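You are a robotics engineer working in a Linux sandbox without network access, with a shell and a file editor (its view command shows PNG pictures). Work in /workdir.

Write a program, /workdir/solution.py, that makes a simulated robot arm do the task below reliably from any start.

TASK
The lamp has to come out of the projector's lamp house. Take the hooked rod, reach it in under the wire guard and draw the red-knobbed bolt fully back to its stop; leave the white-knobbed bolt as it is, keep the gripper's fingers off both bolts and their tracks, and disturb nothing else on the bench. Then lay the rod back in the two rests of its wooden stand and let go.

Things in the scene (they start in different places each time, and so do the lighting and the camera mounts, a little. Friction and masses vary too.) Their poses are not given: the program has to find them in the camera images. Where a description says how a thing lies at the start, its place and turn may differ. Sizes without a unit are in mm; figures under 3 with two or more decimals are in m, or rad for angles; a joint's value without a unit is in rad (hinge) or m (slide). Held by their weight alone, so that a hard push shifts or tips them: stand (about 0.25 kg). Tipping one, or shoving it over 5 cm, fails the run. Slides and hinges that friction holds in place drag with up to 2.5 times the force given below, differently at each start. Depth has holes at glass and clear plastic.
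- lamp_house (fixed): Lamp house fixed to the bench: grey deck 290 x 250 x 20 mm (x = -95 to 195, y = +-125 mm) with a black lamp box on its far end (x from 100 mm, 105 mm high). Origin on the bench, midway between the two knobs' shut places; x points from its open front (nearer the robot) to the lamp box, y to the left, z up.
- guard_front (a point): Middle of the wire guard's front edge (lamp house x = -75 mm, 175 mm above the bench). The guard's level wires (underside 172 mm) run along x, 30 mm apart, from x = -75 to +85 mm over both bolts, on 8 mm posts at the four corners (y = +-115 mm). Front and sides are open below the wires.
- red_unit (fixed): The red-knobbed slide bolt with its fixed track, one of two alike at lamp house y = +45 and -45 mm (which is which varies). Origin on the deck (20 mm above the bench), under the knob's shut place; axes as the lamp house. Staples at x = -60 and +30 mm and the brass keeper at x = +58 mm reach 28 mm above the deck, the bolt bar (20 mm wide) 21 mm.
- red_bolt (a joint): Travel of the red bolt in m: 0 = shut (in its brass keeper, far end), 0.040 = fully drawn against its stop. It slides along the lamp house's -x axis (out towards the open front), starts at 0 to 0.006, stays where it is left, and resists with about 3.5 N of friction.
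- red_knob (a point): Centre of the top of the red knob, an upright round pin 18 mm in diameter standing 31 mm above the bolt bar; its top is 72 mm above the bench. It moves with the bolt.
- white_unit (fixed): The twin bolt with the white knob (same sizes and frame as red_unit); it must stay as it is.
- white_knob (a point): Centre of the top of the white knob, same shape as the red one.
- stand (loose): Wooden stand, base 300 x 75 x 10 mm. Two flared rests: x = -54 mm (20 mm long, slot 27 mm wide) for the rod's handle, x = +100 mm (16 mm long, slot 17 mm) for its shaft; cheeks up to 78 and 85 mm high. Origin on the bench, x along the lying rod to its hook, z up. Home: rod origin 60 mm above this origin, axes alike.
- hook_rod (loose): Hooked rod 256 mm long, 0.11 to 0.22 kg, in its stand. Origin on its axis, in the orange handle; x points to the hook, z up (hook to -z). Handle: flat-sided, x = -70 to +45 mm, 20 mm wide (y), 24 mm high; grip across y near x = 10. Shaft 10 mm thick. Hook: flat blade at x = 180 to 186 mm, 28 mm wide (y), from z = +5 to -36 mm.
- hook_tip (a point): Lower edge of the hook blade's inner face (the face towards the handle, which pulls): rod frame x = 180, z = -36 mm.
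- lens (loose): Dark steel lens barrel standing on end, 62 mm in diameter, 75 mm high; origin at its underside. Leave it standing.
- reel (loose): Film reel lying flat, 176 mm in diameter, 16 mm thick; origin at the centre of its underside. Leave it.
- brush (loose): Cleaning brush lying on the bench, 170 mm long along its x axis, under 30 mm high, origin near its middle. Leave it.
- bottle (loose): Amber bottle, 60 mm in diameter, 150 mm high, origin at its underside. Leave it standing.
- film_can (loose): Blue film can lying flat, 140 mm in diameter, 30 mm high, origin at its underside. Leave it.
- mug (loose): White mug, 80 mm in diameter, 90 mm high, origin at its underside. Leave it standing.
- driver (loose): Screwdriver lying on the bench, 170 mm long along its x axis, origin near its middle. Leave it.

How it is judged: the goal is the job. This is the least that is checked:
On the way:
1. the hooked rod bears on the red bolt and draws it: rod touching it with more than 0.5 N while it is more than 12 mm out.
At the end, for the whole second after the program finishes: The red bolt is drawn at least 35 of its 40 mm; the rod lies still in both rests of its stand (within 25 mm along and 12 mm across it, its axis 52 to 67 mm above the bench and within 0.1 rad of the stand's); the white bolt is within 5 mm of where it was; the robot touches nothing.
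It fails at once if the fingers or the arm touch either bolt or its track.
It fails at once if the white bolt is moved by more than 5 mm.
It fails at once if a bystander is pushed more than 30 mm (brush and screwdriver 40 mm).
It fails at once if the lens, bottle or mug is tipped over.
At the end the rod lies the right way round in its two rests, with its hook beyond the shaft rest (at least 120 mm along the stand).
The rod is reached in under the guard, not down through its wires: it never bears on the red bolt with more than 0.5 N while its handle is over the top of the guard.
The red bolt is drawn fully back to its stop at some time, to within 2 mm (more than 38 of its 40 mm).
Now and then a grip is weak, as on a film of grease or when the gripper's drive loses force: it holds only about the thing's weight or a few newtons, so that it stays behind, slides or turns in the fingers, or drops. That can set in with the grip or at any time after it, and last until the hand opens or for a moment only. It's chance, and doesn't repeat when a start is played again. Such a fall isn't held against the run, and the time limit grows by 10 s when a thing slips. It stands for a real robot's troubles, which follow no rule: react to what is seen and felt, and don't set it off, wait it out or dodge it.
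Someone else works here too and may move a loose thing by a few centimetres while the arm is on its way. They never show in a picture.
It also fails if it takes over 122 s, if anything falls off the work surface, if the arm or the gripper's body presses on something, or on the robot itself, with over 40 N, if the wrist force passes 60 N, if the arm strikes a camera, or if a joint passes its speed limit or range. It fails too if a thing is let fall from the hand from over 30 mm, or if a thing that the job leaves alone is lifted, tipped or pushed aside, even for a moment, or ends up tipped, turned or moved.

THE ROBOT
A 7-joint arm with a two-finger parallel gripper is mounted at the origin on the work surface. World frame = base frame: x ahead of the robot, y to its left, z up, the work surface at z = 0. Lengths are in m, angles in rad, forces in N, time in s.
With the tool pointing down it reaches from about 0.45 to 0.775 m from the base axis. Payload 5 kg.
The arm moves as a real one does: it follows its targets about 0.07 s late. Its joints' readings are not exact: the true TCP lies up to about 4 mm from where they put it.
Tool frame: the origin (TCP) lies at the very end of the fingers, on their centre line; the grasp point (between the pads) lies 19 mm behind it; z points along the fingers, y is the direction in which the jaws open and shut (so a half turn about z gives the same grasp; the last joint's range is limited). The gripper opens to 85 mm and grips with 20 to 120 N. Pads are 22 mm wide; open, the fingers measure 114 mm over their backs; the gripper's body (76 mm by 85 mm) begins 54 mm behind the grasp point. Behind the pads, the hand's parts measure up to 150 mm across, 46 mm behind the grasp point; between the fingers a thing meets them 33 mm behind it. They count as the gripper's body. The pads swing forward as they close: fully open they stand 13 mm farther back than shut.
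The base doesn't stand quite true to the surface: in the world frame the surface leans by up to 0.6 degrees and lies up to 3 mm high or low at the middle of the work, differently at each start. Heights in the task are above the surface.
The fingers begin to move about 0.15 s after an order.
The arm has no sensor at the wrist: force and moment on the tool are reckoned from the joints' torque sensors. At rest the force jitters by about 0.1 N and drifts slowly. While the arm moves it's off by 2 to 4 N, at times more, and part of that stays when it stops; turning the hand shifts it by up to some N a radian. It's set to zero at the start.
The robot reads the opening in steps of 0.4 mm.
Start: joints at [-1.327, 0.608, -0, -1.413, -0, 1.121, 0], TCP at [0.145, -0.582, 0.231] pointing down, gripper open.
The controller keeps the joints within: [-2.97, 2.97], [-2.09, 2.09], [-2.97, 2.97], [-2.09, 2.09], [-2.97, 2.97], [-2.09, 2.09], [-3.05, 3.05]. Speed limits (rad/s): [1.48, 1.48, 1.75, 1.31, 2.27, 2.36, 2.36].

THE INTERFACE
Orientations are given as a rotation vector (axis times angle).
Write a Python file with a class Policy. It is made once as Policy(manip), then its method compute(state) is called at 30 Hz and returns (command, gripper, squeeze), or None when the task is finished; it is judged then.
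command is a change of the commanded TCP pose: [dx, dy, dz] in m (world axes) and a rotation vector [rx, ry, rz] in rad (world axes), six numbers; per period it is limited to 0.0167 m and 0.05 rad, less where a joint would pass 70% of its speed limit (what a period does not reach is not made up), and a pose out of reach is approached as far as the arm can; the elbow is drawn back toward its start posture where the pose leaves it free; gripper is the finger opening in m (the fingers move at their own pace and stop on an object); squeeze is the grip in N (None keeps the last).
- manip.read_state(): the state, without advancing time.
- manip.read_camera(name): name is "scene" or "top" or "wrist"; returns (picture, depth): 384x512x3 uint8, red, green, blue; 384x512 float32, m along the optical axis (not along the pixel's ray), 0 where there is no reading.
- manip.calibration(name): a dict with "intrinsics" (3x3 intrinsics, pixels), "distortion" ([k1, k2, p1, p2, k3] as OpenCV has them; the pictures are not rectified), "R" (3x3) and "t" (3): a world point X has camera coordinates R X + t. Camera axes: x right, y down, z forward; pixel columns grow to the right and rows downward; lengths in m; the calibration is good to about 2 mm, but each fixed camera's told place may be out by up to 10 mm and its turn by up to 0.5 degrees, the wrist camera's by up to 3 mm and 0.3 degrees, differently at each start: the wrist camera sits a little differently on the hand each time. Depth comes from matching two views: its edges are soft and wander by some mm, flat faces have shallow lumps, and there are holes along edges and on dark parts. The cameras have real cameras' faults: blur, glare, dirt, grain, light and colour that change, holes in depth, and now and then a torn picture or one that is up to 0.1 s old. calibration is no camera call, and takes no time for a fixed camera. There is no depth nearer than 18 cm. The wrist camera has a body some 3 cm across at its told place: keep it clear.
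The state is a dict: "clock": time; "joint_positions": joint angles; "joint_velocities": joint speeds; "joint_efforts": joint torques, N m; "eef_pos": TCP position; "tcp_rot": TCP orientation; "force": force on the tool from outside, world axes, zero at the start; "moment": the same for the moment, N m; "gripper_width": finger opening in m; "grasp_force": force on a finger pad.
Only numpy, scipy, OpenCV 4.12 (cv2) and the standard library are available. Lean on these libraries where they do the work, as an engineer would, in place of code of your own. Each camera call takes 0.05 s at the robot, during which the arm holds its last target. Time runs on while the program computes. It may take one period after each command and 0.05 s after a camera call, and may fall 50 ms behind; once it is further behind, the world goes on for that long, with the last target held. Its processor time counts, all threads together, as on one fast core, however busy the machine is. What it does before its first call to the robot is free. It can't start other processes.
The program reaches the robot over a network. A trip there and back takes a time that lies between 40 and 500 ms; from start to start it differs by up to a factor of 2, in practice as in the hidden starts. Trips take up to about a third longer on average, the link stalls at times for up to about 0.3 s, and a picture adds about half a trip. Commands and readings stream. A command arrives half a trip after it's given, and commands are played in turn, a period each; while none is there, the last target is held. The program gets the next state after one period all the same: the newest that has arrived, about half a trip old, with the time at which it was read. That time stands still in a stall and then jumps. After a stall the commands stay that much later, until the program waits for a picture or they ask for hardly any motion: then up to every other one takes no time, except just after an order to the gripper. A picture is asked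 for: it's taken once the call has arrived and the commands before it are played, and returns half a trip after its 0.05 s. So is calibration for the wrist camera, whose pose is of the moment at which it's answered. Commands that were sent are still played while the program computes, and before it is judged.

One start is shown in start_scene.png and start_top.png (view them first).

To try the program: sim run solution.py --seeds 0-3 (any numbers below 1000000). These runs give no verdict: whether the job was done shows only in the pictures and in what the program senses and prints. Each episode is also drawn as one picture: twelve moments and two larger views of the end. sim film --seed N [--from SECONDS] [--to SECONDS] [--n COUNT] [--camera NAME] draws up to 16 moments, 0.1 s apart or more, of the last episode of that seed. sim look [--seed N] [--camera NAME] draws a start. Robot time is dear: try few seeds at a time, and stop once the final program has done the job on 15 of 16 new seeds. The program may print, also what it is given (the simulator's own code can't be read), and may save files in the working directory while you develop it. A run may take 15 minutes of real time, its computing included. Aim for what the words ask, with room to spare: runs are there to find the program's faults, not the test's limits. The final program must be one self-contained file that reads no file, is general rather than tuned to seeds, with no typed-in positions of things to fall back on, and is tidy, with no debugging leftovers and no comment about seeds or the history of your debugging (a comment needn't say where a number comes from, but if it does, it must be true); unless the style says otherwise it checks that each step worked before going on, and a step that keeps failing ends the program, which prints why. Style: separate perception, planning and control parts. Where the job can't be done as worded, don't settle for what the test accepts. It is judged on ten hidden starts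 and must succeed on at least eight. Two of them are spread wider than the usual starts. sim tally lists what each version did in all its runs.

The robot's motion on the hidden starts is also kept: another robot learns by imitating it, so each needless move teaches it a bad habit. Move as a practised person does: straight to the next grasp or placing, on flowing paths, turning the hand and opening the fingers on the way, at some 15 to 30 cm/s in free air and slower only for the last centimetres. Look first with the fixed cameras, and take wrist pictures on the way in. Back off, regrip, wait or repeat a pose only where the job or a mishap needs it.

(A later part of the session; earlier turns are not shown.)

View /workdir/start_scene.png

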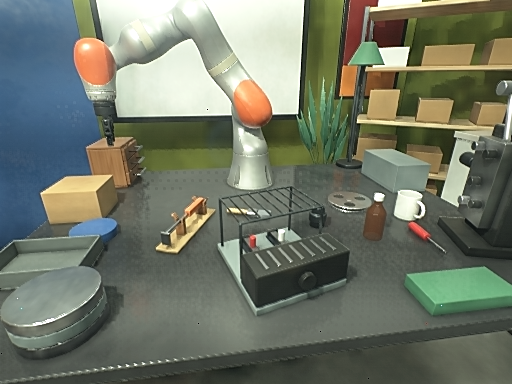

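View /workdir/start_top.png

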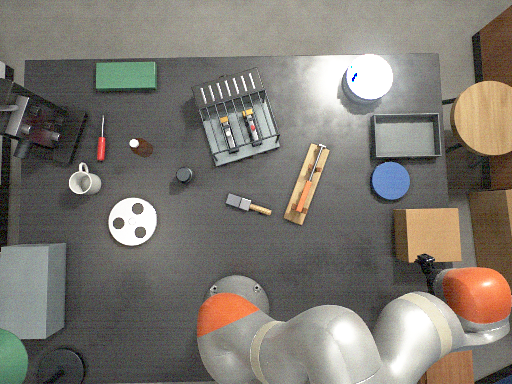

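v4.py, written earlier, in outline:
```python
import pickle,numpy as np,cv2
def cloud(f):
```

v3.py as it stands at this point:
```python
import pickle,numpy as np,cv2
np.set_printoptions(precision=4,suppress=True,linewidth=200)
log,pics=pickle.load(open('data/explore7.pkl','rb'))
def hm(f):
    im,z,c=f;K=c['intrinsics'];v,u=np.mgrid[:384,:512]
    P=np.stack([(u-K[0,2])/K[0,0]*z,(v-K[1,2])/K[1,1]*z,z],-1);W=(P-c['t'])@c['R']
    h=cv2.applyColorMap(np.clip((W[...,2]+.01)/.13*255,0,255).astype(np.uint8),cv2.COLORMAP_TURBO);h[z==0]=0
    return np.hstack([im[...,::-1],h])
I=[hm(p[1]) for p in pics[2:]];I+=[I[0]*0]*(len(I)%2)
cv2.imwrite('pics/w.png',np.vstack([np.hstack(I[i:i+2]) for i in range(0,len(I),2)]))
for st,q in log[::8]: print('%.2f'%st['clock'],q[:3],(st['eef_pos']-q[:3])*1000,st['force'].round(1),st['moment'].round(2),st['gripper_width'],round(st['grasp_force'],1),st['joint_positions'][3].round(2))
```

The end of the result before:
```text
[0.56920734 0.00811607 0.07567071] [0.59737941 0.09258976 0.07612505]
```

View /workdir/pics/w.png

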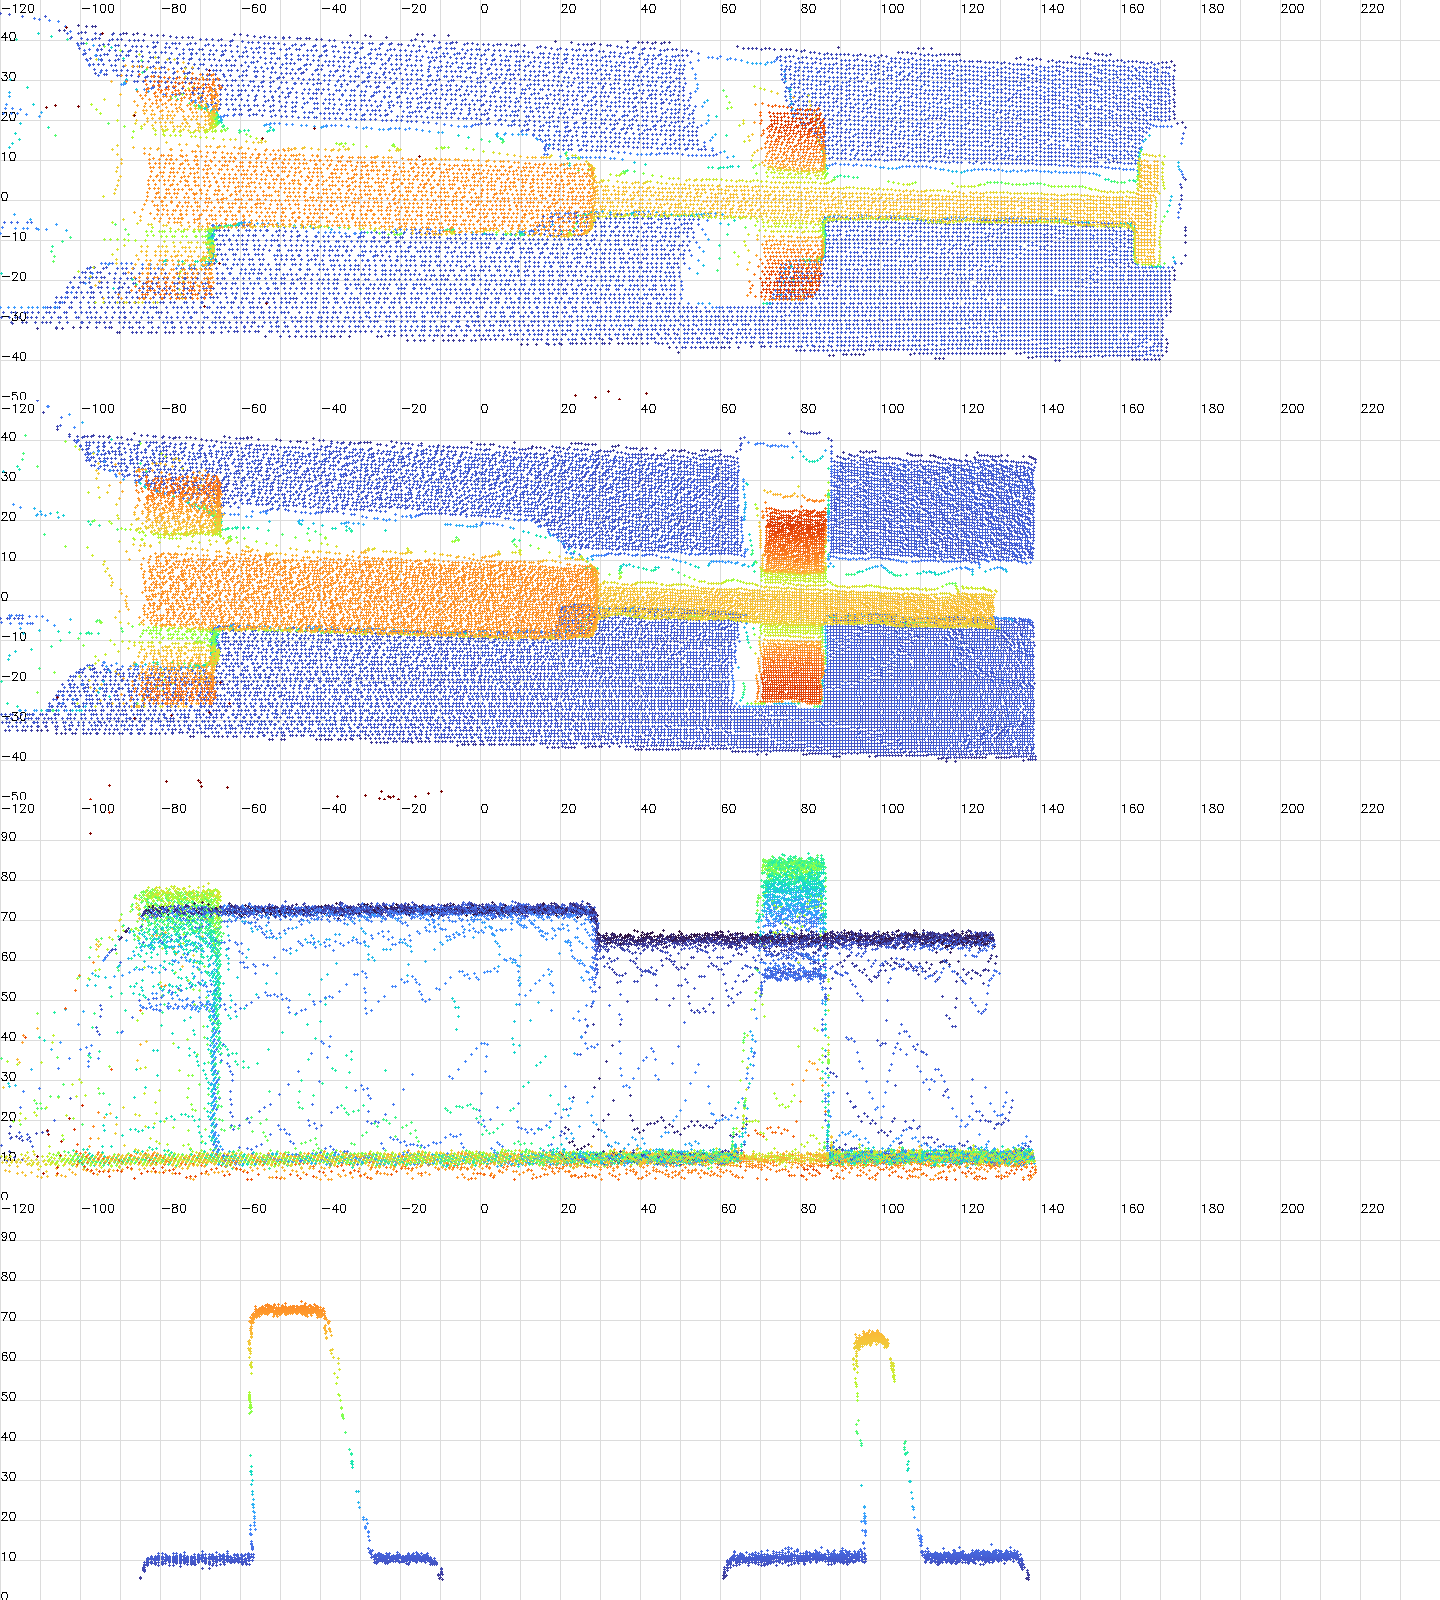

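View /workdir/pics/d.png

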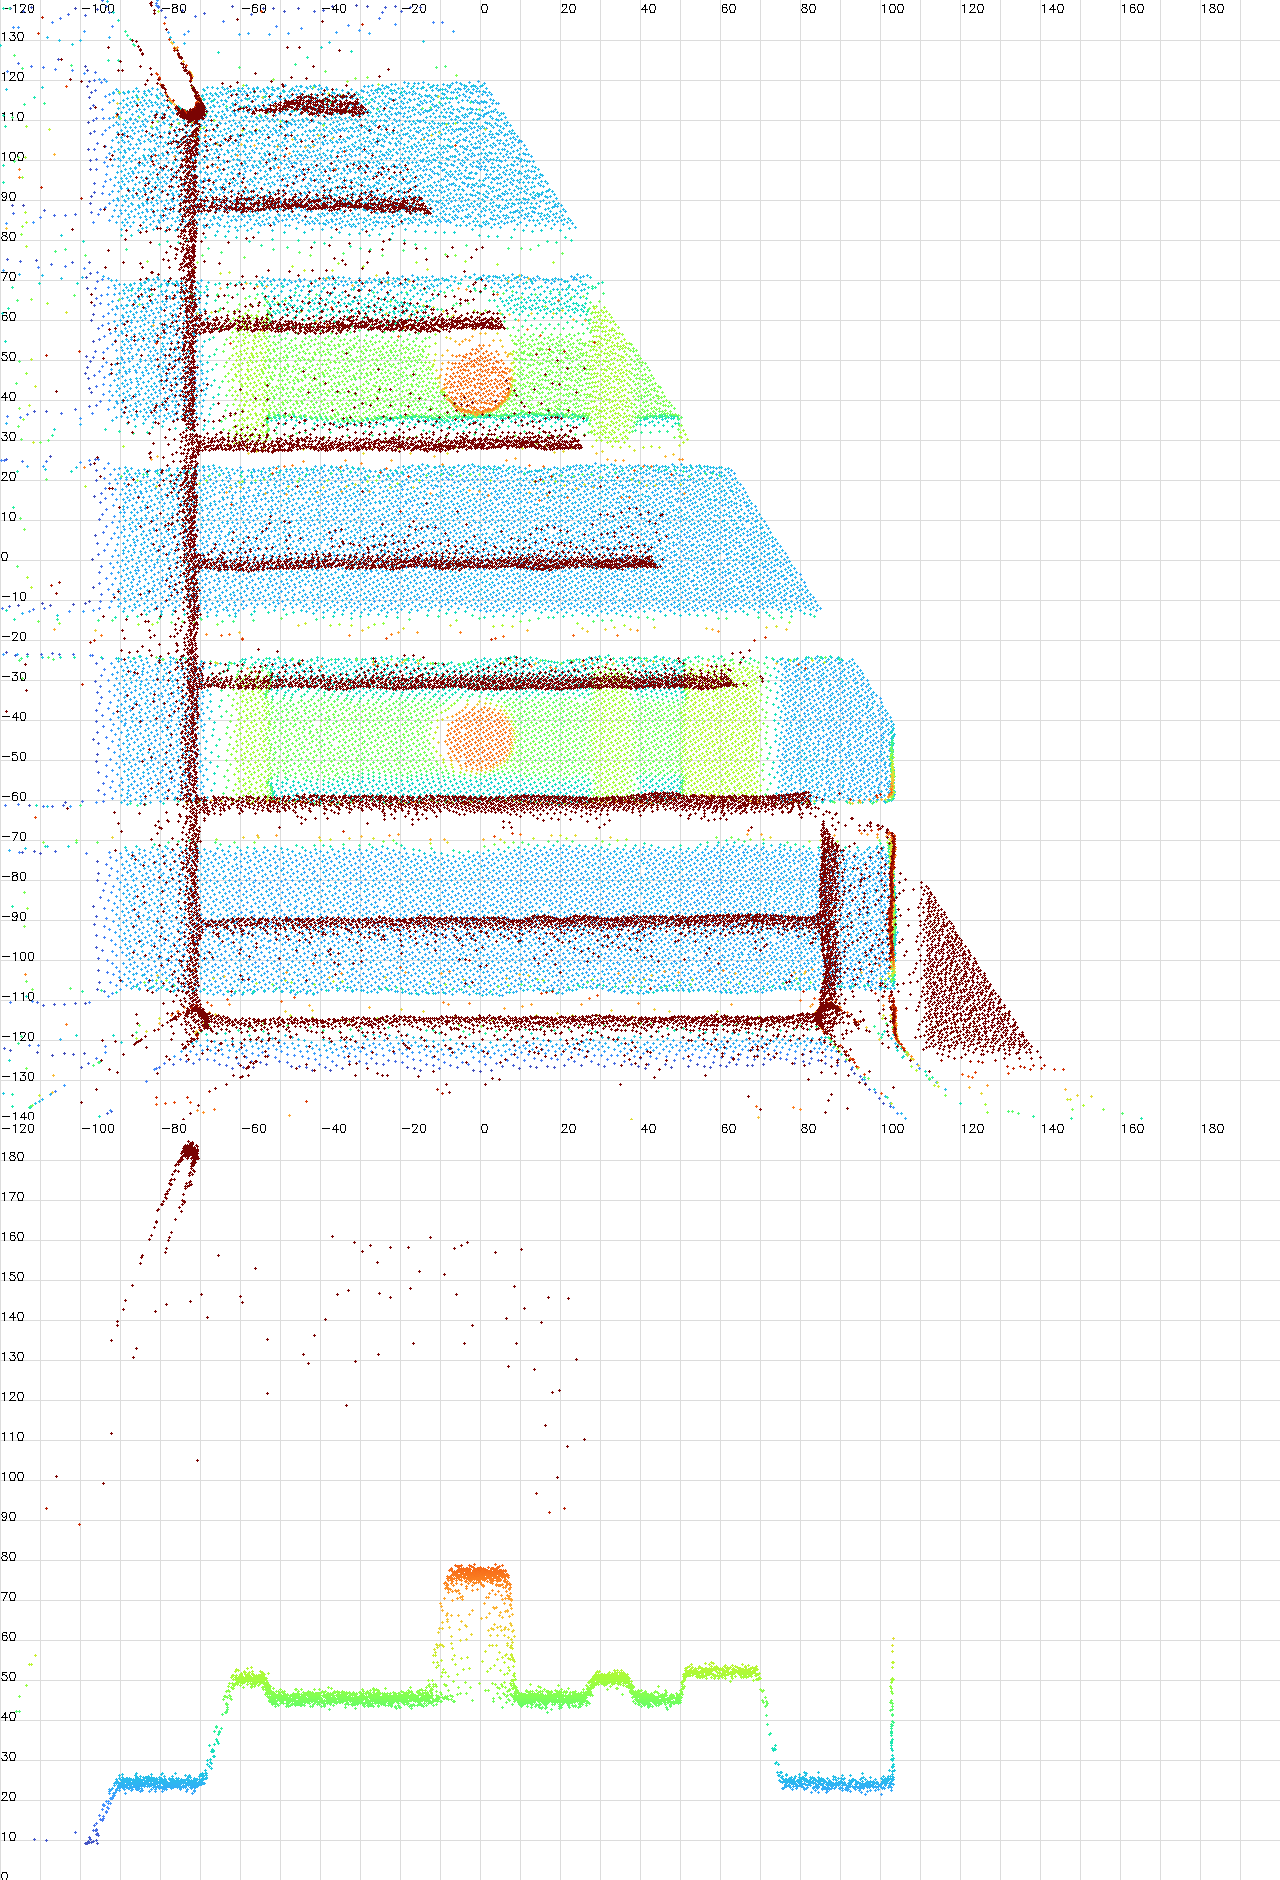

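```bash
cd /workdir; cat > v5.py <<'E'
from v4 import *
P,C=cloud(pics[3][1]);yaw=-.2044-.021;d=np.array([np.cos(yaw),np.sin(yaw)]);n=np.array([-d[1],d[0]])
o=np.array([.35536,-.2794])+n*.0016-d*.0225;x=(P[:,:2]-o)@d*1e3;y=(P[:,:2]-o)@n*1e3;h=P[:,2]*1e3
i=np.where((h>5)&(abs(y)<50))[0];a=i[abs(x[i]-100)<7];b=i[abs(x[i]+54)<11]
cv2.imwrite('pics/w.png',np.hstack([plot(y[k],h[k],col(h[k]),(-50,50),(0,100),7) for k in (a,b)]))
E
python3 v5.py
```

View /workdir/pics/w.png

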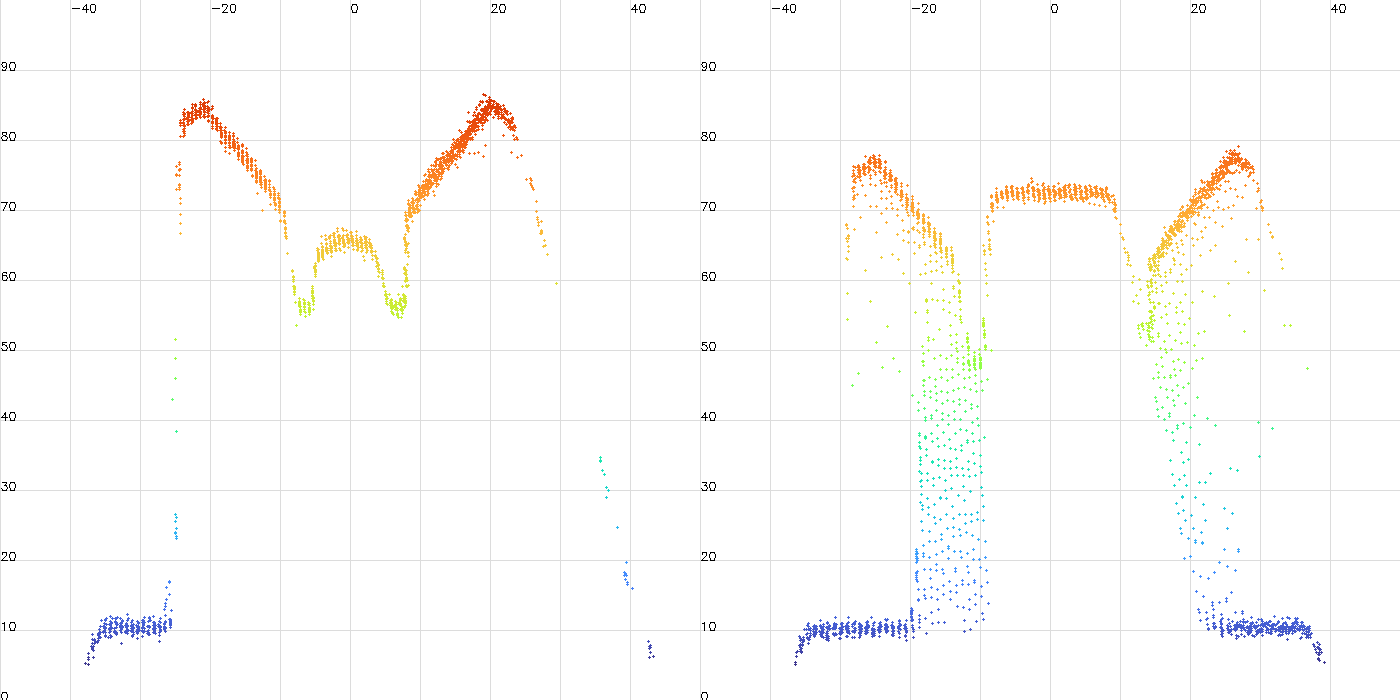

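```bash
cd /workdir; mkdir -p parts; cat > parts/a_head.py <<'E'
"""Draw the lamp house's red bolt with the hooked rod, then lay the rod back in its stand.

Parts: models (the things' shapes), perception (pictures to poses), planning (poses to timed
paths), control (paths to commands) and the job that strings them together.
Poses are 4x4 matrices in the world frame; lengths are in m.
"""
import cv2
import numpy as np
from scipy import ndimage
from scipy.optimize import least_squares
from scipy.spatial.transform import Rotation

cv2.setNumThreads(1)
MM = 1e-3
RATE = 30


class Mishap(Exception):
    """A step did not go as planned; the job looks again and carries on."""


class GiveUp(Exception):
    """The job cannot be finished."""


def pose(x=0.0, y=0.0, z=0.0, yaw=0.0, pitch=0.0, roll=0.0):
    return poses(np.array([x, y, z, yaw, pitch, roll], float))


def poses(q):
    """Matrices for rows of (x, y, z, yaw, pitch, roll); a positive pitch dips the x axis."""
    T = np.zeros(q.shape[:-1] + (4, 4))
    T[..., :3, :3] = Rotation.from_euler("ZYX", q[..., 3:]).as_matrix()
    T[..., :3, 3] = q[..., :3]
    T[..., 3, 3] = 1
    return T


def coords(T):
    return np.r_[T[:3, 3], Rotation.from_matrix(T[:3, :3]).as_euler("ZYX")]


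def apply(T, points):
    return np.asarray(points) @ T[:3, :3].T + T[:3, 3]


def tcp_pose(state):
    T = pose(*state["eef_pos"])
    T[:3, :3] = Rotation.from_rotvec(np.array(state["tcp_rot"])).as_matrix()
    return T


inv = np.linalg.inv


# ======================================================================================
# Models
# ======================================================================================

class Shape:
    """A union of boxes, each (x0, x1, y0, y1, z0, z1, edge radius, roll) in mm and rad."""

    def __init__(self, *boxes):
        rows = np.array([tuple(b) + (0,) * (8 - len(b)) for b in boxes], float)
        low, high = rows[:, 0:6:2] * MM, rows[:, 1:6:2] * MM
        self.radius = rows[:, 6] * MM
        self.centre = (low + high) / 2
        self.half = (high - low) / 2 - self.radius[:, None]
        self.axes = Rotation.from_euler("x", rows[:, 7:8]).as_matrix()

    def distance(self, points):
        """Signed distance of points given in the shape's frame."""
        q = np.abs((points[None] - self.centre[:, None]) @ self.axes) - self.half[:, None]
        outside = np.linalg.norm(np.maximum(q, 0), axis=2)
        return (outside + np.minimum(q.max(axis=2), 0) - self.radius[:, None]).min(axis=0)


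def rest_boxes(x0, x1, slot, floor):
    """One rest of the stand: its pillar, two upright cheeks and their flares."""
    h = slot / 2
    boxes = [(x0, x1, -h - 5, h + 5, 10, floor)]
    for s in (-1, 1):
        y, flare = s * (h + 2.5), s * (h + 8)
        boxes.append((x0, x1, y - 2.5, y + 2.5, floor, floor + 14))
        boxes.append((x0, x1, flare - 2.5, flare + 2.5, floor + 10.5, floor + 30.5, 0, -s * 0.65))
    return boxes


STAND = Shape((-105, 195, -37.5, 37.5, 0, 10), *rest_boxes(-64, -44, 27, 48), *rest_boxes(92, 108, 17, 55))
ROD = Shape((-70, 45, -10, 10, -12, 12, 2), (35, 185, -5, 5, -5, 5, 5), (180, 186, -14, 14, -36, 5))
HOUSE = Shape((-95, 195, -125, 125, 0, 20), (100, 195, -120, 120, 20, 105))

ROD_HOME = pose(z=0.060)              # the rod in the stand's frame
TIP = pose(0.180, 0, -0.036)          # the hook's tip in the rod's frame
BOLT_Y, BOLT_TRAVEL = 0.045, 0.040
KNOB_RADIUS, KNOB_TOP = 0.009, 0.072
GUARD_FRONT, GUARD_SIDE = -0.075, 0.115

# Plans as seen from above: (lowest, highest, weight, rectangles, cut-outs), in mm.
HOUSE_PLAN = [
    (90, 120, 1.0, [(105, 190, -115, 115)], []),
    (125, 200, 0.7, [(-80, 90, -120, 120)], []),
    (-20, 35, 1.0, [(-125, 225, -160, 160)], [(-95, 205, -135, 135)]),
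]
STAND_PLAN = [
    (45, 95, 1.0, [(-64, -44, -27, 27), (92, 108, -23, 23)], [(-70, 190, -8, 8)]),
    (5, 20, 1.0, [(-105, 195, -36, 36)], [(-75, 190, -14, 14), (-70, -38, -40, 40), (86, 114, -40, 40)]),
    (-15, 5, 1.0, [(-120, 210, -54, 54)], [(-107, 197, -40, 40)]),
]
LOADED_STAND_PLAN = STAND_PLAN + [(50, 85, 1.5, [(-70, 45, -9, 9), (45, 183, -4, 4)], [])]
E
cat > parts/b_perc.py <<'E'


# ======================================================================================
# Perception
# ======================================================================================

class Camera:
    """Lens model of one camera, with the ray of each pixel."""

    def __init__(self, calibration):
        self.K = np.array(calibration["intrinsics"], float)
        self.distortion = np.array(calibration["distortion"], float)
        to_camera = pose(*calibration["t"])
        to_camera[:3, :3] = calibration["R"]
        self.pose = inv(to_camera)
        size = (512, 384)
        x, y = cv2.initInverseRectificationMap(self.K, self.distortion, np.eye(3), np.eye(3), size, cv2.CV_32FC1)
        self.rays = np.dstack([x, y, np.ones_like(x)])

    def project(self, points):
        """Pixels of points given in the camera's frame."""
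        zero = np.zeros(3)
        return cv2.projectPoints(np.asarray(points, float), zero, zero, self.K, self.distortion)[0][:, 0]


class View:
    """One picture with the world point of each pixel."""

    def __init__(self, camera, camera_pose, picture, depth):
        self.camera, self.pose, self.picture, self.depth = camera, camera_pose, picture, depth
        self.points = apply(camera_pose, camera.rays * depth[..., None])
        self.valid = depth > 0
        filled = np.where(self.valid, depth, cv2.medianBlur(depth, 3))
        step = cv2.morphologyEx(filled, cv2.MORPH_GRADIENT, np.ones((3, 3)))
        self.solid = self.valid & (step < 0.03 * depth)   # leaves out the smear along edges

    def bench(self):
        """The work surface's frame: the world frame, leaned and lifted onto the surface."""
        p = self.points[::4, ::4][self.solid[::4, ::4]]
        p = p[(np.abs(p[:, 2]) < 0.03) & (p[:, 0] > 0.1) & (p[:, 0] < 0.95) & (np.abs(p[:, 1]) < 0.7)]
        if len(p) < 300:
            raise Mishap("the bench is not in view")
        A = np.c_[p[:, :2], np.ones(len(p))]
        start = [0, 0, np.percentile(p[:, 2], 40)]
        a, b, c = least_squares(lambda w: A @ w - p[:, 2], start, jac=lambda w: A.copy(), loss="cauchy",
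                                f_scale=0.002).x
        return pose(z=c, pitch=-a, roll=b)

    def in_frame(self, frame, mask):
        return apply(inv(frame), self.points[mask])

    def pixels(self, points):
        return self.camera.project(apply(inv(self.pose), points))


def match_plan(points, plan, centre, span, yaws, cell):
    """Best (x, y, yaw) of a plan among points in the bench frame, and its score (1 at most)."""
    reach = int(max(np.hypot(max(-r[0], r[1]), r[3]) for layer in plan for r in layer[3]) * MM / cell) + 1
    corner = np.asarray(centre) - span - reach * cell
    size = (2 * np.asarray(span) / cell).astype(int) + 2 * reach + 1
    ij = np.rint((points[:, :2] - corner) / cell).astype(int)
    inside = ((ij >= 0) & (ij < size)).all(axis=1)
    height = np.full(size, -1.0, np.float32)
    np.maximum.at(height, tuple(ij[inside].T), points[inside, 2].astype(np.float32))
    agree = np.dstack([np.where((height > lo * MM) & (height < hi * MM), 1, -1) * (height > -1)
                       for lo, hi, *_ in plan]).astype(np.float32)
    best = (-np.inf,)
    for yaw in yaws:
        turn = pose(yaw=yaw)[:2, :2] * MM / cell
        template = []
        for _, _, weight, rectangles, cutouts in plan:
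            layer = np.zeros((2 * reach + 1,) * 2, np.float32)
            for value, group in ((1, rectangles), (0, cutouts)):
                for x0, x1, y0, y1 in group:
                    outline = np.array([(x0, y0), (x1, y0), (x1, y1), (x0, y1)]) @ turn.T + reach
                    cv2.fillConvexPoly(layer, np.rint(outline[:, ::-1] * 16).astype(np.int32), value, shift=4)
            template.append(layer * weight / max(layer.sum(), 1))
        _, score, _, (j, i) = cv2.minMaxLoc(cv2.matchTemplate(agree, np.dstack(template), cv2.TM_CCORR))
        best = max(best, (score, *(corner + (np.array([i, j]) + reach) * cell), yaw))
    return pose(best[1], best[2], yaw=best[3]), best[0] / sum(layer[2] for layer in plan)


def fit_shape(shape, start, points, free, gates, noise):
    """Refine a pose so that the points near the shape lie on it; also returns how many do."""
    local = apply(inv(start), points)
    local = local[(np.abs(local) < 0.3).all(axis=1)]
    q = np.zeros(6)

    def distances(values, p):
        q[free] = values
        return shape.distance(apply(inv(poses(q)), p))

    values = q[free]
    local = local[distances(values, local) < 2 * gates[0]]
    for gate in gates:
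        near = local[np.abs(distances(values, local)) < gate]
        if len(near) < 10:
            return start, 0
        near = near[::len(near) // 700 + 1]
        values = least_squares(distances, values, args=(near,), loss="cauchy", f_scale=max(noise, gate / 4),
                               x_scale=np.array([1, 1, 1, 8, 8, 40])[free], max_nfev=10, xtol=1e-3).x
    count = np.count_nonzero(np.abs(distances(values, local)) < 2 * noise)
    return start @ poses(q), count


X, Y, Z, YAW, PITCH, ROLL = range(6)
WORK_CENTRE, WORK_SPAN = (0.5, 0.0), (0.35, 0.6)


def survey(top):
    """Rough poses of the lamp house and the loaded stand, in the bench frame, from the top camera."""
    points = top.in_frame(top.bench(), top.valid)
    house, house_score = match_plan(points, HOUSE_PLAN, WORK_CENTRE, WORK_SPAN, np.radians(range(-90, 91, 6)), 0.008)
    stand, stand_score = match_plan(points, LOADED_STAND_PLAN, WORK_CENTRE, WORK_SPAN,
                                    np.radians(range(-90, 91, 5)), 0.006)
    print("scores", house_score, stand_score)
    if house_score < 0.35 or stand_score < 0.2:
        raise Mishap("the lamp house or the rod's stand is not to be seen")
    return house, stand


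def locate_house(view, rough):
    """The lamp house's pose in the world as this camera sees it."""
    bench = view.bench()
    p = view.in_frame(bench @ rough, view.solid)
    p = p[(p[:, 2] > 0.030) & (p[:, 2] < 0.115) & (p[:, 0] > 0.07) & (p[:, 0] < 0.24) & (np.abs(p[:, 1]) < 0.16)]
    shift, count = fit_shape(HOUSE, pose(), p, [X, Y, YAW], (0.03, 0.01), 0.002)
    return bench @ rough @ shift, count
E
cat parts/a_head.py parts/b_perc.py > sol_p.py; cat > t1.py <<'E'
from sol_p import *
import pickle,time
np.set_printoptions(precision=1,suppress=True,linewidth=200)
from v4 import plot,col
def V(f): c=Camera(f[2]);return View(c,c.pose,f[0],f[1])
F=np.array([1e3]*3+[57.3]*3);out=[]
for k in range(10):
    d=pickle.load(open('data/start%02d.pkl'%k,'rb'));t=time.time()
    top,sc=V(d['top']),V(d['scene']);t1=time.time();h,s=survey(top);t2=time.time()
    a,na=locate_house(top,h);b,nb=locate_house(sc,h);t3=time.time()
    print(k,coords(h)*F,coords(s)*F,'\n   ',coords(a)*F,na,coords(inv(a)@b)*F,nb,np.array([t1-t,t2-t1,t3-t2])*1e3)
    if k in(0,5):
        p=sc.in_frame(b,sc.solid)*1e3;p=p[(p[:,2]>8)&(p[:,2]<120)&(abs(p[:,1])<150)];p=p[np.argsort(p[:,2])]
        out.append(np.vstack([plot(p[:,0],p[:,1],col(p[:,2]),(-100,220),(-150,150)),plot(p[:,0],p[:,2],col(p[:,2]),(-100,220),(0,130))]))
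cv2.imwrite('pics/w.png',np.hstack(out))
E
python3 t1.py
```

View /workdir/pics/w.png

```text
scores 0.5423837237887912 0.6038505766126845
0 [694. -88.   0. -42.   0.   0.] [ 378. -378.    0.  -20.    0.    0.] 
    [677.9 -95.5  10.3 -37.    0.3   0.3] 993 [-3.1  1.4  2.6 -1.7  0.4  0. ] 5099 [103.9 435.9  49.4]
scores 0.5346594033417877 0.5629284646775987
1 [614.  -8.   0.  24.   0.   0.] [ 336. -258.    0.  -25.    0.    0.] 
    [602.7 -10.7  -3.3  21.1   0.5   0.6] 919 [  5.1 -25.6  -1.8   0.3  -0.2  -0.2] 3569 [ 86.2 394.1  50.3]
scores 0.5725227020404957 0.6053956349690756
2 [614. -40.   0.   0.   0.   0.] [ 432. -354.    0.  -10.    0.    0.] 
    [605.5 -30.9   6.2  -2.6  -0.5  -0.1] 1063 [ -1.    0.4 -12.3   1.6  -0.1   0.2] 3606 [ 75.5 394.5  63.2]
scores 0.5638276206122504 0.5999301274617513
3 [622.   8.   0. -30.   0.   0.] [ 426. -354.    0.  -20.    0.    0.] 
    [606.7   7.7   5.3 -28.9  -0.    0.5] 966 [-11.   -4.6  -9.    1.3   0.4   0.3] 3267 [ 78.3 399.9  54.1]
scores 0.5515010268599898 0.6072966257731119
4 [678. -48.   0.   6.   0.   0.] [ 426. -204.    0.  -25.    0.    0.] 
    [668.6 -45.8  -7.2   6.1   0.5  -0.1] 962 [ 1.2 -8.5 14.8  0.9  0.2  0.1] 4789 [ 99.6 381.8  43.4]
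scores 0.5535107188754611 0.5832740995619032
5 [646. 104.   0.   6.   0.   0.] [ 426. -222.    0.  -10.    0.    0.] 
    [635.   98.5  -1.3   5.4  -0.    0.5] 987 [ 3.3 -5.2  3.9  1.7  0.2 -0.2] 4231 [ 71.7 429.1  52.4]
scores 0.5756325191921657 0.5512484444512261
6 [622. 128.   0.  -6.   0.   0.] [ 432. -330.    0.  -15.    0.    0.] 
    [610.3 127.9   5.2  -8.    0.2  -0.1] 1037 [  8.    2.8 -13.4   0.7  -0.3  -0.3] 3694 [ 75.7 395.4  43.2]
scores 0.5830588164152922 0.5566793547736274
7 [566.   0.   0.  12.   0.   0.] [ 384. -300.    0.   -5.    0.    0.] 
    [561.9  -2.8   3.7  14.7   0.4  -0.2] 1039 [ 6.5 -1.5 -2.6 -0.3 -0.2  0.4] 3574 [ 75.7 409.4  43.9]
scores 0.5747248508312084 0.5658813052707248
8 [590.  56.   0. -18.   0.   0.] [ 336. -276.    0.  -10.    0.    0.] 
    [584.6  50.2   2.3 -17.2  -0.5   0.5] 1072 [-5.   5.5  3.6 -0.7  0.7  0. ] 4105 [ 67.8 396.4  51.3]
scores 0.545568377883346 0.601377805074056
9 [ 606. -120.    0.   12.    0.    0.] [ 390. -282.    0.  -20.    0.    0.] 
    [ 591.3 -107.9   -0.5    9.7    0.3   -0.2] 986 [-12.5 -10.   -1.1   3.9  -0.1   0.4] 3540 [ 70.5 401.9  48.1]
```

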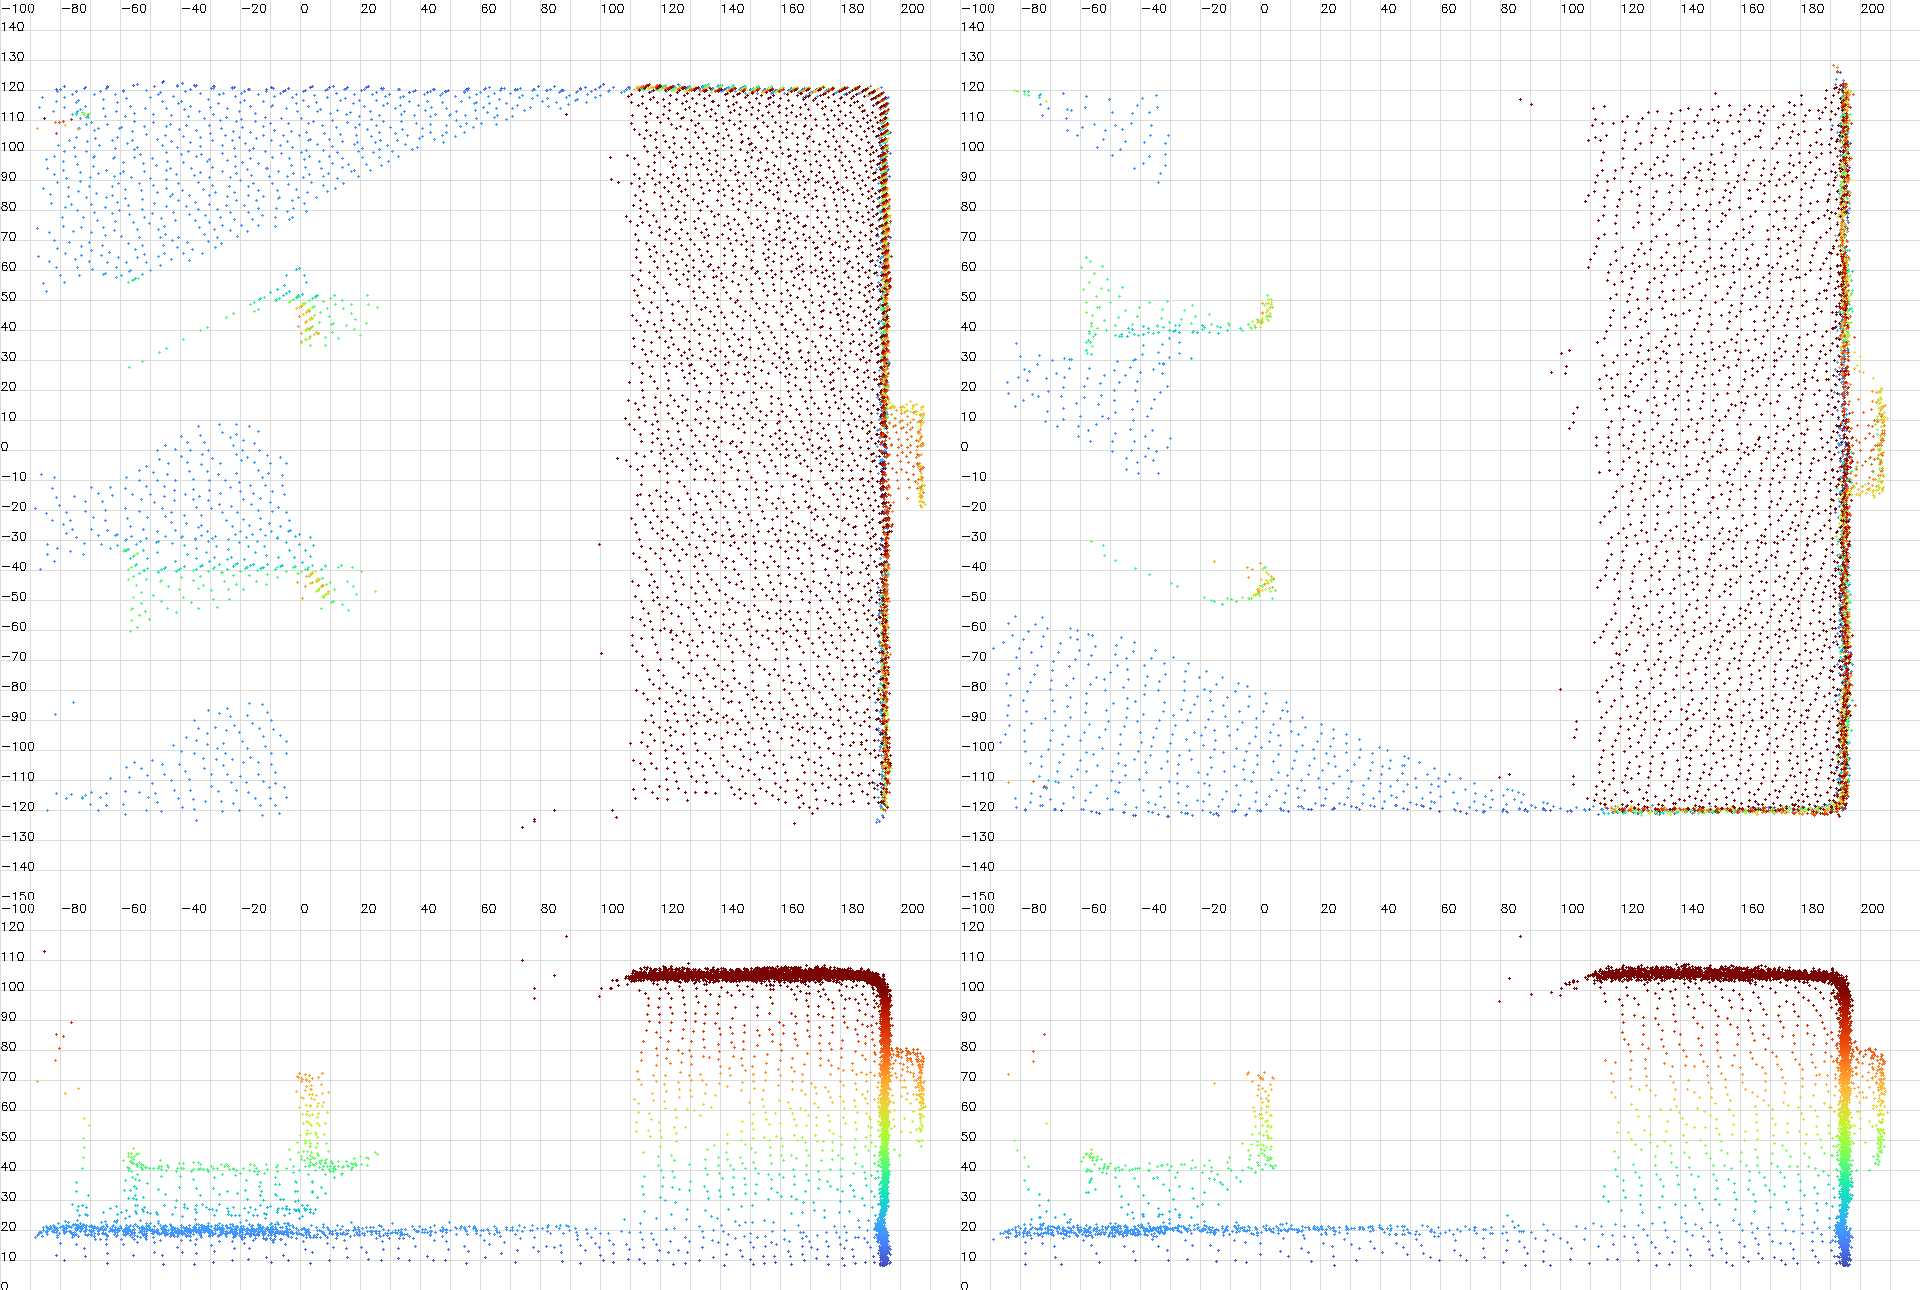

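```bash
cd /workdir; python3 - <<'E'
s=open('parts/a_head.py').read()
s=s.replace("HOUSE = Shape((-95, 195, -125, 125, 0, 20), (100, 195, -120, 120, 20, 105))","HOUSE = Shape((-95, 195, -125, 125, 0, 20), (100, 195, -125, 125, 0, 105))\nKNOB = Shape((-9, 9, -9, 9, 0, 100, 9))")
open('parts/a_head.py','w').write(s)
s=open('parts/b_perc.py').read()
s=s[:s.index('def survey')]+'''def survey(top):
    """Rough poses of the lamp house and the loaded stand, from the top camera."""
    bench = top.bench()
    points = top.in_frame(bench, top.valid)
    house, house_score = match_plan(points, HOUSE_PLAN, WORK_CENTRE, WORK_SPAN, np.radians(range(-80, 81, 8)), 0.010)
    stand, stand_score = match_plan(points, LOADED_STAND_PLAN, WORK_CENTRE, WORK_SPAN,
                                    np.radians(range(-90, 91, 6)), 0.007)
    if house_score < 0.3 or stand_score < 0.3:
        raise Mishap("the lamp house or the rod's stand is not to be seen")
    return bench @ house, bench @ stand


def onto(bench, T):
    """The pose that stands on the bench at the place and turn of T."""
    x, y, _, yaw, _, _ = coords(inv(bench) @ T)
    return bench @ pose(x, y, yaw=yaw)


def locate_house(view, rough):
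    """The lamp house's pose as this camera sees it."""
    house = onto(view.bench(), rough)
    p = view.in_frame(house, view.solid)
    p = p[(p[:, Z] > 0.030) & (p[:, Z] < 0.115) & (p[:, X] > 0.06) & (p[:, X] < 0.25) & (np.abs(p[:, Y]) < 0.17)]
    shift, count = fit_shape(HOUSE, pose(), p, [X, Y, YAW], (0.03, 0.015, 0.006), 0.002)
    if count < 300:
        raise Mishap("the lamp box is not where it was seen")
    return house @ shift


def redness(view, house, side):
    """How red the reddest few pixels at one knob are."""
    places = [(x, side * BOLT_Y + y, z) for x in np.arange(-0.012, 0.011, 0.002)
              for y in np.arange(-0.010, 0.011, 0.002) for z in (0.058, 0.065, KNOB_TOP)]
    u, v = np.unique(np.rint(view.pixels(apply(house, places))).astype(int), axis=0).T
    r, g, b = cv2.GaussianBlur(view.picture, (3, 3), 0)[v.clip(0, 383), u.clip(0, 511)].astype(float).T
    return np.sort((r - g - np.abs(g - b)) / (r + 60))[-5:].mean()


def red_side(sightings):
    """+1 if the red knob is the left one, else -1, from pairs of a view and its house pose."""
    lead = sum(redness(view, house, 1) - redness(view, house, -1) for view, house in sightings)
    if abs(lead) < 0.08:
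        raise Mishap("the red knob cannot be told from the white one")
    return np.sign(lead)


def locate_knob(view, house, side):
    """Centre (x, y) of a knob in the lamp house's frame; None if it is hidden."""
    p = view.in_frame(house, view.solid)
    p = p[(p[:, Z] > 0.052) & (p[:, Z] < 0.069) & (np.abs(p[:, Y] - side * BOLT_Y) < 0.018)
          & (p[:, X] > -0.055) & (p[:, X] < 0.018)]
    if len(p) < 10:
        return None
    towards = apply(inv(house), view.pose[:3, 3])[:2]
    x, y = np.median(p[:, :2], axis=0) - 0.85 * KNOB_RADIUS * towards / np.linalg.norm(towards)
    return np.array([x, y])


def locate_stand(view, bench, rough):
    """The stand's pose in a wrist picture; it may have been moved by some centimetres."""
    points = view.in_frame(bench, view.solid)[::2]
    x, y, _, yaw, _, _ = coords(inv(bench) @ rough)
    stand, score = match_plan(points, STAND_PLAN, (x, y), (0.08, 0.08), yaw + np.radians(range(-24, 25, 3)), 0.004)
    stand, count = fit_shape(STAND, stand, points[points[:, Z] > 0.006], [X, Y, YAW], (0.006, 0.003), 0.001)
    print("  stand score", round(score, 2), count)
    if score < 0.2 or count < 800:
        raise Mishap("the stand is not to be seen")
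    return bench @ stand


def locate_rod_in_stand(view, stand):
    """The rod's pose in a wrist picture of the stand; None if it does not lie there."""
    p = view.in_frame(stand, view.solid)
    p = p[(p[:, Z] > 0.056) & (p[:, Z] < 0.080) & (np.abs(p[:, Y]) < 0.018) & (np.abs(p[:, X] - 0.05) < 0.2)]
    p = p[STAND.distance(p) > 0.003]
    handle = p[(p[:, Z] > 0.069) & (p[:, X] < 0.088)]
    if len(handle) < 200:
        return None
    start = pose(np.percentile(handle[:, X], 99) - 0.045, np.median(handle[:, Y])) @ ROD_HOME
    rod, count = fit_shape(ROD, start, p, [X, Y, Z, YAW], (0.005, 0.003), 0.001)
    print("  rod", count, len(p), coords(rod) * F)
    return stand @ rod if count > 0.6 * len(p) else None


def camera_shift(view, stand):
    """Correction of a fixed camera's told pose, from the stand, whose pose is known."""
    seen = onto(view.bench(), stand)
    p = view.in_frame(seen, view.valid)
    p = p[(p[:, Z] > 0.006) & (p[:, Z] < 0.09)]
    shift, count = fit_shape(STAND, pose(), p[::-1], [X, Y], (0.02, 0.01, 0.005), 0.002)
    print("  register", count, coords(shift) * F)
    return stand @ inv(seen @ shift)


def too_near(view):
    """Mask of what is too near the wrist camera for depth: the fingers and what they hold."""
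    return cv2.medianBlur((view.depth < 0.182).astype(np.uint8), 5)


def mount_offset(view, mount, opening):
    """Error of the wrist camera's told place along the jaws' direction, from the open fingers."""
    rows = [int(view.camera.project(apply(inv(mount), [(x, 0, -0.013)]))[0, 1]) for x in (0.014, -0.004)]
    middle = int(view.camera.project(apply(inv(mount), [(0, 0, -0.013)]))[0, 0])
    columns = np.flatnonzero(too_near(view)[min(rows):max(rows)].sum(axis=0) >= 5)
    left, right = columns[columns < middle], columns[columns > middle]
    if not len(left) or not len(right):
        return 0.0
    a, b = view.camera.rays[rows[0], [left.max(), right.min()], 0]
    offset = -(a + b) / 2 / (b - a) * opening - mount[Y, 3]
    return offset if abs(offset) < 0.005 else 0.0


class Silhouette:
    """Compares the held rod's outline in a wrist picture with that of a pose in the hand."""

    HANDLE = np.array([(x, y, z) for x in (-0.02, 0.045) for y, z in
                       ((-10, -10), (-8, -12), (8, -12), (10, -10), (10, 10), (8, 12), (-8, 12), (-10, 10))]) * (1, MM, MM)
    SHAFT = np.array([(x, 0.005 * np.cos(a), 0.005 * np.sin(a)) for x in (0.045, 0.18)
                      for a in np.arange(16) * np.pi / 8])

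    def __init__(self, view, mount):
        self.K, self.from_tool = view.camera.K, inv(mount)
        finger_row = int(view.camera.project(apply(self.from_tool, [(0.013, 0, 0)]))[0, 1])
        near = cv2.undistort(too_near(view) * 255, self.K, view.camera.distortion)
        self.seen = cv2.GaussianBlur(near[:finger_row], (5, 5), 0)

    def mismatch(self, rod_in_tool):
        """Area in which the two outlines differ, as a share of their mean area."""
        drawn = np.zeros_like(self.seen)
        for part in (self.HANDLE, self.SHAFT):
            p = apply(self.from_tool @ rod_in_tool, part) @ self.K.T
            hull = cv2.convexHull(np.rint(16 * p[:, :2] / np.maximum(p[:, 2:], 0.02)).astype(np.int32))
            cv2.fillConvexPoly(drawn, hull, 255, cv2.LINE_AA, 4)
        total = cv2.norm(drawn, cv2.NORM_L1) + cv2.norm(self.seen, cv2.NORM_L1)
        return 2 * cv2.norm(drawn, self.seen, cv2.NORM_L1) / max(total, 1)


def locate_rod_in_hand(view, mount, expected):
    """The rod's pose in the tool frame, after sliding or turning between the pads, and the misfit."""
    outline = Silhouette(view, mount)

    def slipped(s):
        return PADS @ pose(s[0] * MM, 0, s[1] * MM, pitch=np.radians(s[2])) @ inv(PADS) @ expected

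    def cost(s):
        return outline.mismatch(slipped(s))

    def polish(s):
        simplex = np.vstack([s, s + np.diag([4.0, 3.0, 3.0])])
        return minimize(cost, s, method="Nelder-Mead", options=dict(initial_simplex=simplex, xatol=0.2, fatol=0.002))

    best = polish(np.zeros(3))
    if best.fun > 0.15:
        grid = np.mgrid[-30:61:15, -14:8:7, -24:49:8].reshape(3, -1).T.astype(float)
        best = min(best, polish(min(grid, key=cost)), key=lambda result: result.fun)
    print("  in hand", best.x, round(best.fun, 3), round(cost(np.zeros(3)), 3))
    return slipped(best.x), best.fun
'''
open('parts/b_perc.py','w').write(s)
s=open('parts/a_head.py').read()
s=s.replace("import least_squares","import least_squares, minimize").replace("BOLT_Y, BOLT_TRAVEL =","PADS = pose(z=-0.019, roll=np.pi)     # the grasp point in the tool frame, with z towards the wrist\nBOLT_Y, BOLT_TRAVEL =").replace("RATE = 30\n","RATE = 30\nF=np.array([1e3]*3+[57.3]*3);np.set_printoptions(precision=1,suppress=True,linewidth=200)\n")
open('parts/a_head.py','w').write(s)
E
cat parts/a_head.py parts/b_perc.py > sol_p.py; cat > t1.py <<'E'
from sol_p import *
import pickle,time
def V(f): c=Camera(f[2]);return View(c,c.pose,f[0],f[1])
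for k in range(10):
    d=pickle.load(open('data/start%02d.pkl'%k,'rb'));t=time.time()
    top,sc=V(d['top']),V(d['scene']);t1=time.time();h,s=survey(top);t2=time.time()
    a=locate_house(top,h);b=locate_house(sc,h);t3=time.time()
    print(k,coords(inv(a)@b)*F,np.array([t1-t,t2-t1,t3-t2])*1e3,[round(float(redness(v,x,s)),2) for v,x in((top,a),(sc,b)) for s in(1,-1)],[locate_knob(sc,b,s) is not None and locate_knob(sc,b,s)*1e3 for s in(1,-1)])
    w=V(d['wrist']);mount=inv(tcp_pose(d['state']))@w.pose;print('   mount',mount_offset(w,mount,.0854)*1e3);camera_shift(sc,s)
log,pics=pickle.load(open('data/explore7.pkl','rb'))
h,s=survey(V(pics[1][1]))
for k in (2,3,6,9):
    t=time.time();w=V(pics[k][1]);mount=inv(tcp_pose(pics[k][2]))@w.pose;b=w.bench();st=locate_stand(w,b,s);r=locate_rod_in_stand(w,st);print(coords(st)*F,mount_offset(w,mount,.0854)*1e3,time.time()-t)
    if k==3: rod=r;off=mount_offset(w,mount,.0854)
w=V(pics[6][1]);e=coords(inv(PADS)@inv(tcp_pose(pics[5][2]))@rod);print(e*F);e[[1,3,5]]=0;t=time.time()
locate_rod_in_hand(w,pose(y=off)@mount,PADS@poses(e));print(time.time()-t);locate_rod_in_hand(w,mount,PADS@poses(e))
camera_shift(V(pics[0][1]),st);camera_shift(V(pics[7][1]),st)
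E
python3 t1.py
```

```text
0 [-3.7  2.2  2.6 -1.5  0.4  0. ] [ 92.4 281.4  63.5] [-0.01, 0.4, -0.0, 0.44] [array([-4.1, 44.6]), array([ -0.4, -43.3])]
   mount -1.9109635568217396
  register 972 [-4.1 -2.7  0.   0.   0.   0. ]
1 [  9.8 -38.8  -1.8   3.1  -0.2  -0.2] [ 85.1 239.2  53.7] [-0.01, 0.08, -0.0, 0.33] [array([-0.7, 44.4]), array([ -2.1, -44.7])]
   mount 1.2705860869988255
  register 846 [21.6 -7.9  0.   0.   0.   0. ]
2 [  0.   -4.  -12.3   1.   -0.1   0.2] [ 70.  250.4  47.4] [0.01, 0.42, 0.03, 0.5] [array([-3.9, 52.6]), array([ -3.1, -34.9])]
   mount -1.1555805246707198
  register 896 [-6.4  5.7  0.   0.   0.   0. ]
3 [ -9.7 -15.8  -9.    2.    0.4   0.3] [ 67.9 225.4  46.5] [0.05, 0.46, 0.0, 0.42] [array([-3.4, 49.1]), array([ -4.5, -41.7])]
   mount -1.4781531547596247
  register 920 [3.6 0.1 0.  0.  0.  0. ]
4 [ 1.1  3.  14.8  1.2  0.2  0.1] [ 68.9 227.7  52. ] [0.02, 0.43, 0.02, 0.34] [array([-6.2, 42.5]), array([ -4.6, -47.8])]
   mount -1.2110952936785317
  register 805 [1.4 1.3 0.  0.  0.  0. ]
5 [ 2.7  5.2  3.9  1.6  0.2 -0.2] [ 72.2 257.7  51.7] [0.23, 0.0, 0.52, 0.04] [array([-4.4, 44.2]), array([ -5.7, -46.7])]
   mount -1.660941704007681
  register 772 [ 7.9 -5.1  0.   0.   0.   0. ]
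6 [ 11.1  -3.2 -13.4  -0.9  -0.3  -0.3] [ 72.4 255.7  51.6] [0.45, 0.02, 0.47, 0.0] [array([-1.1, 51.2]), array([ -3.4, -36.6])]
   mount 0.07983507173569757
  register 893 [3.1 9.6 0.  0.  0.  0. ]
7 [ 1.3  7.9 -2.6 -4.8 -0.2  0.4] [ 77.4 250.1  54. ] [0.41, 0.07, 0.4, 0.02] [array([-7.5, 44.8]), array([ -6.3, -44.1])]
   mount -2.214200588065828
  register 720 [3.3 5.4 0.  0.  0.  0. ]
8 [-3.4  0.4  3.6  0.   0.7  0. ] [ 73.4 276.2  64.3] [0.01, 0.37, 0.03, 0.47] [array([-2.7, 42.6]), array([ -1.5, -46.2])]
   mount 0.07565613450048747
  register 638 [ 5. 10.  0.  0.  0.  0.]
9 [-13.5  -6.2  -1.    0.9  -0.1   0.4] [ 72.6 254.3  55.5] [0.22, 0.05, 0.43, 0.02] [array([-5.5, 40.1]), array([ -5.6, -47.3])]
   mount -2.4935076303003214
  register 682 [ 0.6 -0.5  0.   0.   0.   0. ]
  stand score 0.75 5566
  rod 3079 3087 [ 5.8  0.3 60.  -0.4  0.   0. ]
[ 333.8 -271.6    0.6  -12.9   -0.2    0.4] 0.0028310442534984492 0.22365832328796387
  stand score 0.7 9073
  rod 5595 5608 [ 6.   0.5 60.1 -0.2  0.   0. ]
[ 334.4 -271.9    0.5  -13.4   -0.2    0.4] -0.34701613012194654 0.22646117210388184
  stand score 0.33 8021
[ 334.  -271.8    0.4  -13.5   -0.2    0.5] 0.0 0.16514086723327637
  stand score 0.68 9559
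  rod 6012 6021 [ 5.6 -0.2 60.1  0.1  0.   0. ]
[ 334.7 -272.2    0.4  -13.3   -0.2    0.5] -0.01492017153337244 0.23750066757202148
[-21.3   1.9   0.2  -1.9  -0.1   0.4]
  in hand [-1.1  0.8  3.1] 0.051 0.128
0.0073893070220947266
  in hand [-1.7 -1.1  3.1] 0.054 0.184
  register 698 [-6.1  5.9  0.   0.   0.   0. ]
  register 864 [-6.7  5.5  0.   0.   0.   0. ]
```

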